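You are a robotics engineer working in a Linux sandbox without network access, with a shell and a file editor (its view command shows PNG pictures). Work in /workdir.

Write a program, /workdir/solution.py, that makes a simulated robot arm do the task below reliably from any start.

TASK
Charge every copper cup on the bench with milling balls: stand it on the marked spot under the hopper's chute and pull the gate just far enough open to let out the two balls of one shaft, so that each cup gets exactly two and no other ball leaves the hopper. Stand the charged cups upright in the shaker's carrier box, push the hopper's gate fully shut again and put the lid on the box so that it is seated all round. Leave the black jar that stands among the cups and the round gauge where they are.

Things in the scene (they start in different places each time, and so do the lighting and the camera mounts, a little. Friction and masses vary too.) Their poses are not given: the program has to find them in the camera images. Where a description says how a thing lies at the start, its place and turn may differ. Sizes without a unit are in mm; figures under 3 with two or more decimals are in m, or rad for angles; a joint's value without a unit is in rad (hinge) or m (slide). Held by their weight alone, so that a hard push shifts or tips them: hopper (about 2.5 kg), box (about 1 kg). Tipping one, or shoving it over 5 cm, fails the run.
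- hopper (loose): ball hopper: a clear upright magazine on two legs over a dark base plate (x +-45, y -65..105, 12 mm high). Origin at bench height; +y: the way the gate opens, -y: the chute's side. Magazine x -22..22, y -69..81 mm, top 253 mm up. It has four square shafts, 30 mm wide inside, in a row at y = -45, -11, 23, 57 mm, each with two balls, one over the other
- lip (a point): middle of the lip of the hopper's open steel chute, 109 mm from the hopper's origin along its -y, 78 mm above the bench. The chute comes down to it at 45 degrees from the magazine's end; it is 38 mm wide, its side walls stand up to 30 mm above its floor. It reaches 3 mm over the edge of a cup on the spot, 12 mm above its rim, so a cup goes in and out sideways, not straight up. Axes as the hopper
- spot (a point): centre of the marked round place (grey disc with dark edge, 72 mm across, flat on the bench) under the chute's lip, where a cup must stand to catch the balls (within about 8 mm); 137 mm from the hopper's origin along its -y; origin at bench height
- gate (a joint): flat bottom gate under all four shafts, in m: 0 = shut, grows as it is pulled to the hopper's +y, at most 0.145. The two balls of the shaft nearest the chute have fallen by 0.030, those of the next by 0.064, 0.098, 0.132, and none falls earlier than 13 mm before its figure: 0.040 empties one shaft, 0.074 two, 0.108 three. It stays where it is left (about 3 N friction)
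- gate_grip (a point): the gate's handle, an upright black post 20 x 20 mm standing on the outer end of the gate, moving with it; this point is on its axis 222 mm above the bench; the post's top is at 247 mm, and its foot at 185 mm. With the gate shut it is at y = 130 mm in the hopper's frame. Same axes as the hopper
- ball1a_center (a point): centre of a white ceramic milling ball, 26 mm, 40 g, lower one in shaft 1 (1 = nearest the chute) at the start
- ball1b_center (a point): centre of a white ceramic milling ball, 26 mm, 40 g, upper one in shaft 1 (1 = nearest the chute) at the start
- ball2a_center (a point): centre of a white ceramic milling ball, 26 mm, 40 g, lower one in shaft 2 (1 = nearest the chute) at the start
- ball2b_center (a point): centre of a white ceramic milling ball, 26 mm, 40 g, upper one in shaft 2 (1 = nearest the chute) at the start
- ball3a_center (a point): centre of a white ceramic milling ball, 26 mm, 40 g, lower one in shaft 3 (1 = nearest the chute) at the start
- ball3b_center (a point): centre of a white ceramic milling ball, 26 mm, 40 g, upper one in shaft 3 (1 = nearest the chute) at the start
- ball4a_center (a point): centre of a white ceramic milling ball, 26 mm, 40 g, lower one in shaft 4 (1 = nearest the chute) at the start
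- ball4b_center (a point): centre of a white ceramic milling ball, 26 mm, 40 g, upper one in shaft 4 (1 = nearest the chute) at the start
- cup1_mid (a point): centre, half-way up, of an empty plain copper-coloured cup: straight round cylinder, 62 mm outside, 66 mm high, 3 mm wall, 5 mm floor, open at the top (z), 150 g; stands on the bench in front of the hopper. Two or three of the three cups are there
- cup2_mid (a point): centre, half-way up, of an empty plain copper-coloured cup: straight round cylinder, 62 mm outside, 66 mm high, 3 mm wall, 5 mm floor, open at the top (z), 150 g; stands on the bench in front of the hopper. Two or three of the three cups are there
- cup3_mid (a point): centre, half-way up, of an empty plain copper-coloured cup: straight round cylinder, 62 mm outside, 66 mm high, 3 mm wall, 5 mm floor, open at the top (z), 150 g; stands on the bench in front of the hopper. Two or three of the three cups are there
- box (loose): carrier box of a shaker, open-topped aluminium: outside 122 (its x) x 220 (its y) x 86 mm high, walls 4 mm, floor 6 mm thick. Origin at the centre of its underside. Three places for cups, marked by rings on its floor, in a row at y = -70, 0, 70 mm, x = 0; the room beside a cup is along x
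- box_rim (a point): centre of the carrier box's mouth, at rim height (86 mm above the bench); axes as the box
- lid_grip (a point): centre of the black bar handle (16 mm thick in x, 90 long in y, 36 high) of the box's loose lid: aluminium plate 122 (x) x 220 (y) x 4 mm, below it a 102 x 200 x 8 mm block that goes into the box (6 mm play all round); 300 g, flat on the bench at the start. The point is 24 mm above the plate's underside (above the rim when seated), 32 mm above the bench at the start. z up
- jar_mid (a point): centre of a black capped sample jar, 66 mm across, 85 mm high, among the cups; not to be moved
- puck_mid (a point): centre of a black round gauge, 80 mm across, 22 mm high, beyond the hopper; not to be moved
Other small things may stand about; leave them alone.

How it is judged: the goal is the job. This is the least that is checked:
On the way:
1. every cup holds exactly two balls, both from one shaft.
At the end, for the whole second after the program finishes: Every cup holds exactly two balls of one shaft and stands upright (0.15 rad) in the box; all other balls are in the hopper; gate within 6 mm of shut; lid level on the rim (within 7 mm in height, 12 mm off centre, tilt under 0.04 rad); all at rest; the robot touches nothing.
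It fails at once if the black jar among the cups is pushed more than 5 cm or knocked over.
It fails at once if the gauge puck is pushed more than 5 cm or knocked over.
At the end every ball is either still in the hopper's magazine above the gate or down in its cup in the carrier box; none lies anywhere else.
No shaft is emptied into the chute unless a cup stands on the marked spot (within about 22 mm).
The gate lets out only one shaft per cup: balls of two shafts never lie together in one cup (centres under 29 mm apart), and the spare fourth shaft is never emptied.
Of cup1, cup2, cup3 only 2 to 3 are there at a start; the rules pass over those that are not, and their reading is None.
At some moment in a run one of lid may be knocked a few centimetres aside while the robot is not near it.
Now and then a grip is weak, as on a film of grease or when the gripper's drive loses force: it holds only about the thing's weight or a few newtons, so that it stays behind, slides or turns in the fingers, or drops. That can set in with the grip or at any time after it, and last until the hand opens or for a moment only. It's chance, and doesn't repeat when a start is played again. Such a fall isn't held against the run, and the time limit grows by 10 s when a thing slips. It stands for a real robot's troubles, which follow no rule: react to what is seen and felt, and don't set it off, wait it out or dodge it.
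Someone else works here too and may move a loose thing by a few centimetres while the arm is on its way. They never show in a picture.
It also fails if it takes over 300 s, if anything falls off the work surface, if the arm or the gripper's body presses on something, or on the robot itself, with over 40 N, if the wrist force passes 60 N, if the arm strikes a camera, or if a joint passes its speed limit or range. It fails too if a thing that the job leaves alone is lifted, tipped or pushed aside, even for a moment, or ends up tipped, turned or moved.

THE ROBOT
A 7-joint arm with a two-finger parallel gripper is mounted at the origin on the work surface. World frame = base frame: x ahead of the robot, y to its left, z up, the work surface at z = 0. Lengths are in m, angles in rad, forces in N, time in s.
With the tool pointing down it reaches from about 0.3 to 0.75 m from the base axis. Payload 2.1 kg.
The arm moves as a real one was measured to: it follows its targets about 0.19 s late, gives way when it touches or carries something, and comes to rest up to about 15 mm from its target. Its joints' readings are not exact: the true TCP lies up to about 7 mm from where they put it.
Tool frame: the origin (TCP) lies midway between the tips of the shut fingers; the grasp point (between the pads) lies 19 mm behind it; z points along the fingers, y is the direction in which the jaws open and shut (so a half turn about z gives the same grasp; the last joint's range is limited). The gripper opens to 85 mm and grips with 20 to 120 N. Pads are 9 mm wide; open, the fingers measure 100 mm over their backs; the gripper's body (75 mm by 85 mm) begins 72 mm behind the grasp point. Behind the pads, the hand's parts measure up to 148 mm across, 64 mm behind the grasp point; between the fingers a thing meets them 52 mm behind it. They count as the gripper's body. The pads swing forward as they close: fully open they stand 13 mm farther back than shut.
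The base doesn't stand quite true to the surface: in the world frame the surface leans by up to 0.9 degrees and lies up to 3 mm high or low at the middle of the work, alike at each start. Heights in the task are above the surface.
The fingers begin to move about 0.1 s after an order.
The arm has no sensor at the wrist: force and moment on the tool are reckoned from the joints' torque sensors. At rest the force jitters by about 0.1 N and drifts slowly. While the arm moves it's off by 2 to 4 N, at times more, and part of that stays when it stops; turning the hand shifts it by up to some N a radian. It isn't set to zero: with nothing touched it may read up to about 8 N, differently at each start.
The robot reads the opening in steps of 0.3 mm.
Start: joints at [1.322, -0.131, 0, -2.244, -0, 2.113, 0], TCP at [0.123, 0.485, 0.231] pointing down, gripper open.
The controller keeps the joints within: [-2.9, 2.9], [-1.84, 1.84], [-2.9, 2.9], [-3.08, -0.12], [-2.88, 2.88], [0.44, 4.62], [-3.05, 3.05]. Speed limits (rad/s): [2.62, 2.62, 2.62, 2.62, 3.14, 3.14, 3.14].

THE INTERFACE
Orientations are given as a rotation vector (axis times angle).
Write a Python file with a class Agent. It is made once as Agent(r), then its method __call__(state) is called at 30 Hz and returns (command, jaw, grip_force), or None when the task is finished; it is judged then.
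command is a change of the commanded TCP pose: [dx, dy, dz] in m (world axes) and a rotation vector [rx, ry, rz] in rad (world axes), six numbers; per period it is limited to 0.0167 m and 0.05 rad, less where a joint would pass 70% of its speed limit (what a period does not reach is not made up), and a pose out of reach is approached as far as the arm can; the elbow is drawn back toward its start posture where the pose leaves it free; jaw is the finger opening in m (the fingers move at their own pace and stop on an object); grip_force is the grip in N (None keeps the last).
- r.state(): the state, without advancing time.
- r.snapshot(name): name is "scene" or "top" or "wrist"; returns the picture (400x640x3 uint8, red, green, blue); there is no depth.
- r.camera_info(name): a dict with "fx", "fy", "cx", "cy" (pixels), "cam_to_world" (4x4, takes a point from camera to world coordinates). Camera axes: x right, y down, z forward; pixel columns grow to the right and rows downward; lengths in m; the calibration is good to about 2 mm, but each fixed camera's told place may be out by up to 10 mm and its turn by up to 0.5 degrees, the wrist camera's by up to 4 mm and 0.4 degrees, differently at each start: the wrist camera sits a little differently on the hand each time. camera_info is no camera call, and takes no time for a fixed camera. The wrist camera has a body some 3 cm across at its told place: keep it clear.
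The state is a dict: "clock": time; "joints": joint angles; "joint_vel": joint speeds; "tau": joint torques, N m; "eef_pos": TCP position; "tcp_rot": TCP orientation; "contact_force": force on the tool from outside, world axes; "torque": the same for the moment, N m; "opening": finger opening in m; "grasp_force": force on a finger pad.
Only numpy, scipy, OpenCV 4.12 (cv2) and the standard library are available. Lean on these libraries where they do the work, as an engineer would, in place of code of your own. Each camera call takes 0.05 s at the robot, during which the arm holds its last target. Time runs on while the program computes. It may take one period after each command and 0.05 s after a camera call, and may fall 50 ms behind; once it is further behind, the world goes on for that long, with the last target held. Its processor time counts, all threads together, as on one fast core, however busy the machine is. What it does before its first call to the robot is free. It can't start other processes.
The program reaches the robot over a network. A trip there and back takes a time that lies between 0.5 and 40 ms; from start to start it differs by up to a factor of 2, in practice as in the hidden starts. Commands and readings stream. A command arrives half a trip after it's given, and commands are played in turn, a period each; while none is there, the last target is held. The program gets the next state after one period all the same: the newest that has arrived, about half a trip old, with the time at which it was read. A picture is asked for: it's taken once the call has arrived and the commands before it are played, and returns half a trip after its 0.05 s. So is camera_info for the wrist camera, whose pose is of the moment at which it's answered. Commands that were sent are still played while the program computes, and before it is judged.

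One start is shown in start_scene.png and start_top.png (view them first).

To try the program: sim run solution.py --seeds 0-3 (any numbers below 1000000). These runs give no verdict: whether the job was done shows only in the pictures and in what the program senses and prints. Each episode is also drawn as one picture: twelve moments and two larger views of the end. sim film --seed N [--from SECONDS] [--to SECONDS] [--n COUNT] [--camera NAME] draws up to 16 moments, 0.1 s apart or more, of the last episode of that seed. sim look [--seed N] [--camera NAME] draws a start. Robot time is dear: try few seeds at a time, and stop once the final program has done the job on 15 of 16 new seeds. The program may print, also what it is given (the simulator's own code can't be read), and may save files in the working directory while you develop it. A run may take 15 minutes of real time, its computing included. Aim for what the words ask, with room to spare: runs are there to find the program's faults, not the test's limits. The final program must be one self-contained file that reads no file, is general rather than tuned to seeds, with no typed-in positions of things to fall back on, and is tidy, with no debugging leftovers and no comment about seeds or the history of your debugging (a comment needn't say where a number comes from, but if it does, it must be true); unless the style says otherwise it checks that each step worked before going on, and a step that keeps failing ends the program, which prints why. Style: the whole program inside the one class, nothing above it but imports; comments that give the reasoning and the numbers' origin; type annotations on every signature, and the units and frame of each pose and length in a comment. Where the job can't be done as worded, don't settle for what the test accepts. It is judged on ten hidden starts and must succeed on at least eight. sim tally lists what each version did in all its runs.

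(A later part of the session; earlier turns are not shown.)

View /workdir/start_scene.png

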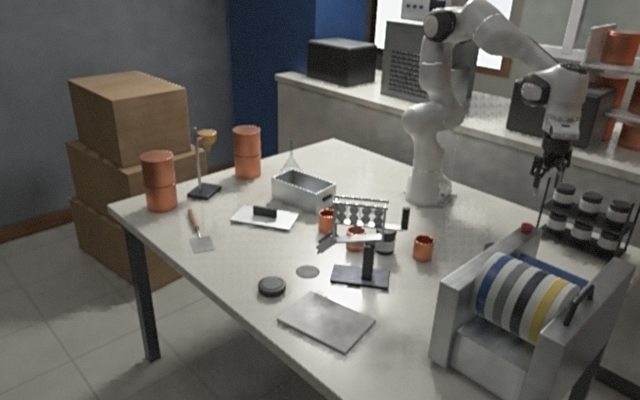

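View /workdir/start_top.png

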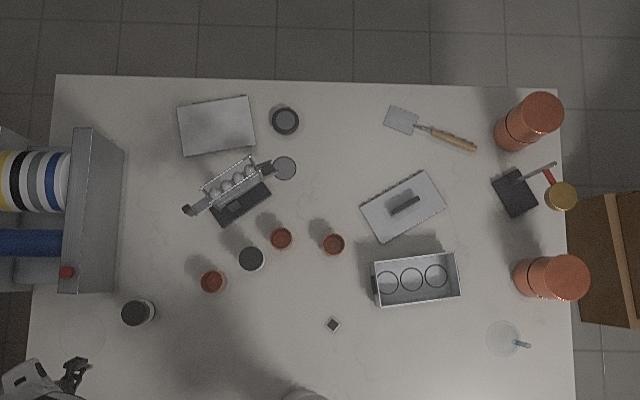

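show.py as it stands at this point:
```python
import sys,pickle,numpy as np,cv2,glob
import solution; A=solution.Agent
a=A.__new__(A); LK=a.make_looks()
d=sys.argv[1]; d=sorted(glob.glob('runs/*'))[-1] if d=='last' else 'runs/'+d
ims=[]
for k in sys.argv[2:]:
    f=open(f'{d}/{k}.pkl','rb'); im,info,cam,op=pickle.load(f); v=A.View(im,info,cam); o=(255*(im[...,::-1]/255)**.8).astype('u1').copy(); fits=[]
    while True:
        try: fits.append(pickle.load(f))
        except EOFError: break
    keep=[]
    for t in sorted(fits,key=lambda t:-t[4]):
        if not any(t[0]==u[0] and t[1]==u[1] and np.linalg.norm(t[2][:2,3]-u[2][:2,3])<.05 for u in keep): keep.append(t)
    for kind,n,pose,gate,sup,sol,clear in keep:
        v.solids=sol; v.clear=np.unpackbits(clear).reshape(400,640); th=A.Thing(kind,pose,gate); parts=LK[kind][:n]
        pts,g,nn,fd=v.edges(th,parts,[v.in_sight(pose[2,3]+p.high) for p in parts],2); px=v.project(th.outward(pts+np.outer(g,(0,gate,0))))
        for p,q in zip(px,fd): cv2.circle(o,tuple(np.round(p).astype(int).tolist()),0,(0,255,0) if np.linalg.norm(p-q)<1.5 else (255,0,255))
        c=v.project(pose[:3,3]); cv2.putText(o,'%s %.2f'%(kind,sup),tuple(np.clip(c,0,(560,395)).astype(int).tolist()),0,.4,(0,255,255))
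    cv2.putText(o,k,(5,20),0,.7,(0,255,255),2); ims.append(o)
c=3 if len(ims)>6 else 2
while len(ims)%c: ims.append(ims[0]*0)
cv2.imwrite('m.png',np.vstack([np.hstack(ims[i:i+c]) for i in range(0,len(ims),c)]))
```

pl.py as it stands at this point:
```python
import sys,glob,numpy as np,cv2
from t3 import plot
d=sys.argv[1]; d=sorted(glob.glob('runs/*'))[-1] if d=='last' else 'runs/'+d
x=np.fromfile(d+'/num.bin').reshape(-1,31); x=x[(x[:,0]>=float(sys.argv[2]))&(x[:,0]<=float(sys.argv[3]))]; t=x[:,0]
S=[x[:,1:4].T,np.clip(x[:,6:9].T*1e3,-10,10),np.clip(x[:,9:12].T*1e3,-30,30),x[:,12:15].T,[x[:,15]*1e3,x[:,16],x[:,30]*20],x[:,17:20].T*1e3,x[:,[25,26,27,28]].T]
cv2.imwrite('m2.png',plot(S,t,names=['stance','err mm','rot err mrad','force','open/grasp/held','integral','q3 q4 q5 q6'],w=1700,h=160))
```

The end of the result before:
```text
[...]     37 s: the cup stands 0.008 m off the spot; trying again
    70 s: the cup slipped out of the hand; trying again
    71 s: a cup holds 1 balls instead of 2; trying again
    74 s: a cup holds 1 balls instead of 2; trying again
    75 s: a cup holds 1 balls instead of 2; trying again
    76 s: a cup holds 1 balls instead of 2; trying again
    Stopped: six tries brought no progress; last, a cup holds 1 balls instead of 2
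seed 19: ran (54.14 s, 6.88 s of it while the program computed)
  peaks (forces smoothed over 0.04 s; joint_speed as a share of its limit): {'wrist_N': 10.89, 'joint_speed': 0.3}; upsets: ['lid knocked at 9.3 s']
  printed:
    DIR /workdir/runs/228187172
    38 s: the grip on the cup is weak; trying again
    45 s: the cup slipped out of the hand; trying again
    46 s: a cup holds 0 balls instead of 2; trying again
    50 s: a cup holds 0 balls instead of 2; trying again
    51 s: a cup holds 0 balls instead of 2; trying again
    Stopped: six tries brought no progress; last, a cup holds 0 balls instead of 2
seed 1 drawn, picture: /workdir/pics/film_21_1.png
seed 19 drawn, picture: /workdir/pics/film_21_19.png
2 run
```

```bash
cd /workdir && for r in 228187452 228187020 228187172; do echo == $r; grep -A9 INJECT runs/$r/log.txt | cut -c1-130; done; echo; awk '$1>17 && $1<38' runs/228187020/log.txt | cut -c1-150; grep -A8 "INJECT off" runs/228187181/log.txt | cut -c1-150
n() { grep -A9 INJECT runs/$1/log.txt | grep VIEW | awk '{print $3}' | head -2; }
python3 show.py 228187452 $(n 228187452); cp m.png a.png; python3 show.py 228187020 $(n 228187020); cp m.png b.png; python3 show.py 228187172 $(n 228187172); python3 -c "
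import cv2,numpy as np; cv2.imwrite('m.png',np.vstack([cv2.imread(f) for f in ('a.png','b.png','m.png')]))"
```

View /workdir/m.png

```text
== 228187452
28.9 INJECT empty [458. 116. 114.]
29.5 MISHAP the cup slipped out of the hand
29.5 STEP seek
31.1 VIEW 13 [0.454 0.115 0.16  2.165 0.26 ]
31.1   find 13 cup False [454.4 115.1   0. ] d [0. 0. 0.] yaw -1.5 g 0.0 [0.0, 0.0]
32.5 VIEW 14 [0.454 0.115 0.34  2.165 0.26 ]
32.5   find 14 cup False [454.4 115.1   0. ] d [0. 0. 0.] yaw -1.5 g 0.0 [0.0, 0.0]
32.5 MISHAP the cup is not to be seen standing anywhere near
32.5 STEP seek
34.5 VIEW 15 [0.454 0.115 0.16  2.165 0.26 ]
== 228187020
69.3 INJECT over [ 383. -256.  166.]
70.0 MISHAP the cup slipped out of the hand
70.0 STEP seek
70.6 VIEW 30 [ 0.337 -0.325  0.16  -1.686  0.26 ]
70.6   find 30 cup True [ 323.  -321.4    2.1] d [-14.4   3.2   2.1] yaw -17.8 g 0.0 sup 0.74 tilt 0.000
70.6   find 30 box True [ 352.2 -297.1   -6.6] d [11.4  0.4 -4. ] yaw -6.2 g 0.0 sup 0.95 tilt 0.025
70.6   balls 1
70.6 MISHAP a cup holds 1 balls instead of 2
70.6 VIEW 31 [ 0.337 -0.325  0.16  -1.686  0.26 ]
70.6   find 31 lid True [ 616.  -186.    -0.5] d [-0.   0.4  0.1] yaw -8.0 g 0.0 sup 0.96 tilt 0.000
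== 228187172
44.7 INJECT over [ 521. -271.  166.]
45.4 MISHAP the cup slipped out of the hand
45.4 STEP seek
46.2 VIEW 21 [ 0.517 -0.376  0.16  -1.702  0.26 ]
46.2   find 21 cup True [ 502.7 -362.6    2.9] d [-14.6  13.1   2.9] yaw -32.7 g 0.0 sup 0.83 tilt 0.000
46.2   find 21 box True [ 532.1 -345.7   -5.4] d [10.2  6.4 -1.1] yaw -6.9 g 0.0 sup 0.92 tilt 0.021
46.2   balls 0
46.2 MISHAP a cup holds 0 balls instead of 2
46.2 VIEW 22 [ 0.517 -0.376  0.16  -1.702  0.26 ]
46.2   find 22 lid True [ 697.2 -115.2   -0.5] d [ 0.9 -1.9 -0.8] yaw 26.6 g 0.0 sup 0.89 tilt 0.000

19.2 VIEW 8 [ 0.608  0.033  0.144 -0.953  0.26 ]
19.2   hold [ -0.2   0.1 -19.9] sup 0.94 tilt [-0.005  0.014]
19.2   find 8 hopper True [492.7 195.5  -2. ] d [ 1.5 -2.4 -0.5] yaw 34.8 g -3.3 sup 0.91 tilt 0.009
19.2 PUT [ 0.568  0.087  0.034 -0.963  0.26 ] 0.085 [[0.011, -0.016, 0.072]] [[0.0, 0.0, 0.004], [0.017, -0.025, 0.004], [0.017, -0.025, 0.02]] 0.0148
23.0 touch -0.7 xyerr [0.3 0.1]
24.3 VIEW 9 [ 0.579  0.071  0.105 -0.963  0.26 ]
24.3   find 9 cup True [567.9  81.7  -2.7] d [-3.7 -1.  -0.1] yaw 30.6 g 0.0 sup 1.00 tilt 0.000
24.3   find 9 hopper True [489.1 195.4   0.1] d [-3.6 -0.1  2.1] yaw 38.8 g -3.3 sup 0.54 tilt 0.000
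24.3 MISHAP the cup stands 0.010 m off the spot
24.3 VIEW 10 [ 0.579  0.071  0.105 -0.963  0.26 ]
24.3   find 10 lid True [ 643.6 -151.6    0.1] d [ 5.6  1.1 -0.6] yaw -7.7 g 0.0 sup 0.92 tilt 0.000
24.3   find 10 cup True [483.6 -42.6  -0.1] d [ 2.5 -2.1 -0.6] yaw 0.0 g 0.0 sup 0.66 tilt 0.000
24.3   find 10 cup False [567.9  81.7  -2.7] d [0. 0. 0.] yaw 30.6 g 0.0 [0.0, 0.0]
24.3 STEP fetch
26.0 VIEW 11 [ 0.575  0.072  0.103 -0.894  0.26 ]
26.0   find 11 cup True [570.3  81.3  -1.9] d [ 2.4 -0.4  0.8] yaw 30.6 g 0.0 sup 1.00 tilt 0.000
26.0   find 11 hopper True [491.6 196.9   0.4] d [2.4 1.5 0.3] yaw 34.8 g -3.3 sup 0.93 tilt 0.000
26.0   balls 0
27.7 close [ 0.566  0.087  0.031 -0.894  0.26 ] [-1.2 -1.4  1.4]
28.1 closed 0.060879 51.30864135469892
28.3 VIEW 12 [ 0.566  0.087  0.031 -0.894  0.26 ]
28.3   hold [ -0.    0.1 -20.6] sup 0.82 tilt [-0.003  0.003]
29.8 VIEW 13 [ 0.584  0.064  0.051 -0.894  0.26 ]
29.8   hold [ -0.1   0.2 -20.6] sup 0.83 tilt [-0.004 -0.002]
31.7 VIEW 14 [ 0.607  0.031  0.145 -0.963  0.26 ]
31.7   hold [  0.    0.2 -20.5] sup 0.84 tilt [-0.003  0.003]
31.7   find 14 hopper True [492.6 196.   -1.8] d [ 1.  -0.9 -2.2] yaw 34.7 g -3.3 sup 0.91 tilt 0.003
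31.7 PUT [ 0.568  0.088  0.033 -0.965  0.26 ] 0.085 [[0.011, -0.016, 0.072]] [[0.0, 0.0, 0.004], [0.017, -0.025, 0.004], [0.017, -0.025, 0.02]] 0.0144
35.7 touch -0.6 xyerr [0.6 0.1]
37.0 VIEW 15 [ 0.579  0.072  0.105 -0.965  0.26 ]
37.0   find 15 cup True [568.2  82.   -2.6] d [-3.5 -1.3 -0.3] yaw 26.4 g 0.0 sup 1.00 tilt 0.000
37.0   find 15 hopper True [487.9 197.2   4.6] d [-4.7  1.2  6.4] yaw 38.0 g -3.3 sup 0.63 tilt 0.000
37.0 MISHAP the cup stands 0.008 m off the spot
37.0 VIEW 16 [ 0.579  0.072  0.105 -0.965  0.26 ]
37.0   find 16 lid True [ 643.7 -150.8    0.2] d [ 5.7  2.  -0.5] yaw -7.7 g 0.0 sup 0.94 tilt 0.000
37.0   find 16 cup True [483.7 -42.2  -0.1] d [ 2.6 -1.7 -0.6] yaw 0.0 g 0.0 sup 0.66 tilt 0.000
37.0   find 16 cup False [568.2  82.   -2.6] d [0. 0. 0.] yaw 26.4 g 0.0 [0.01, 0.0]
37.0 STEP fetch
140.8 INJECT off
140.8 PUT [ 0.365 -0.258  0.104  1.651  0.   ] 0.05 [[-0.0, 0.0, 0.075]] [[0.0, 0.0, 0.02]] 0.016
143.2 touch -0.1 xyerr [ 1.2 -1.4]
147.5 VIEW 60 [ 0.365 -0.258  0.175  1.651  0.   ]
147.5   find 60 lid True [ 361.3 -255.9   76.5] d [-1.8 -3.1  4.7] yaw 4.5 g 0.0 sup 0.89 tilt 0.023
147.5 STEP None
```

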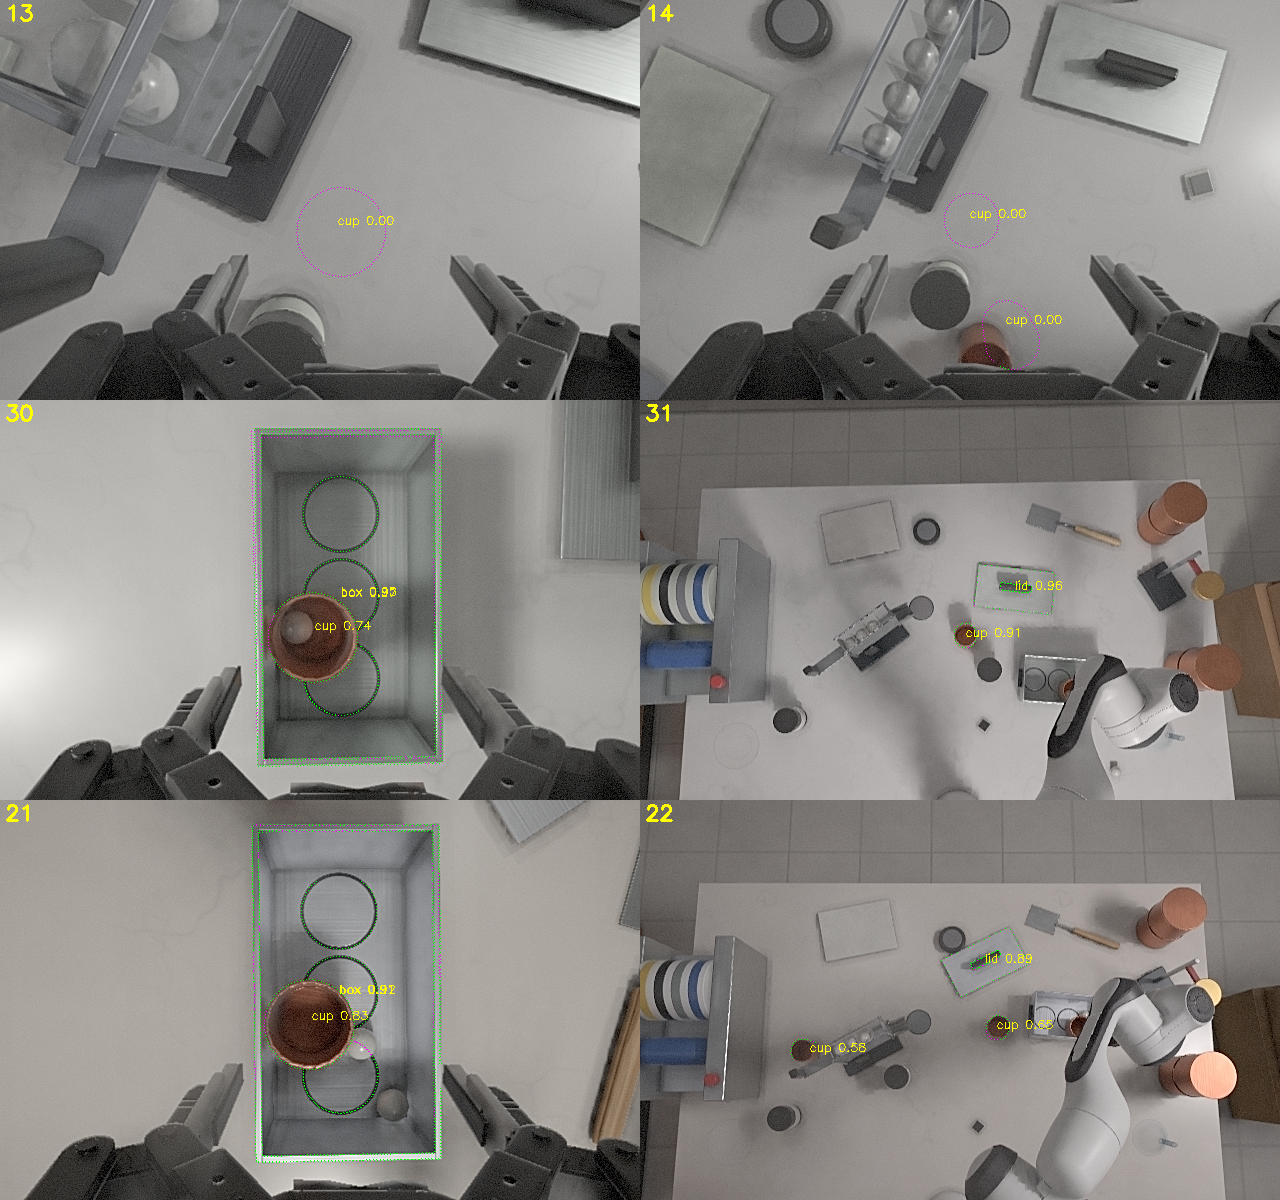

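```bash
cd /workdir && sim film --seed 69 --from 28.6 --to 32 --n 12 --camera top; python3 show.py 228187020 9 15 11 8;  python3 pl.py 228187181 140 148
```

```text
picture: /workdir/pics/part_0_69.png
```

View /workdir/pics/part_0_69.png

View /workdir/m.png

View /workdir/m2.png

View /workdir/pics/film_19_2.png

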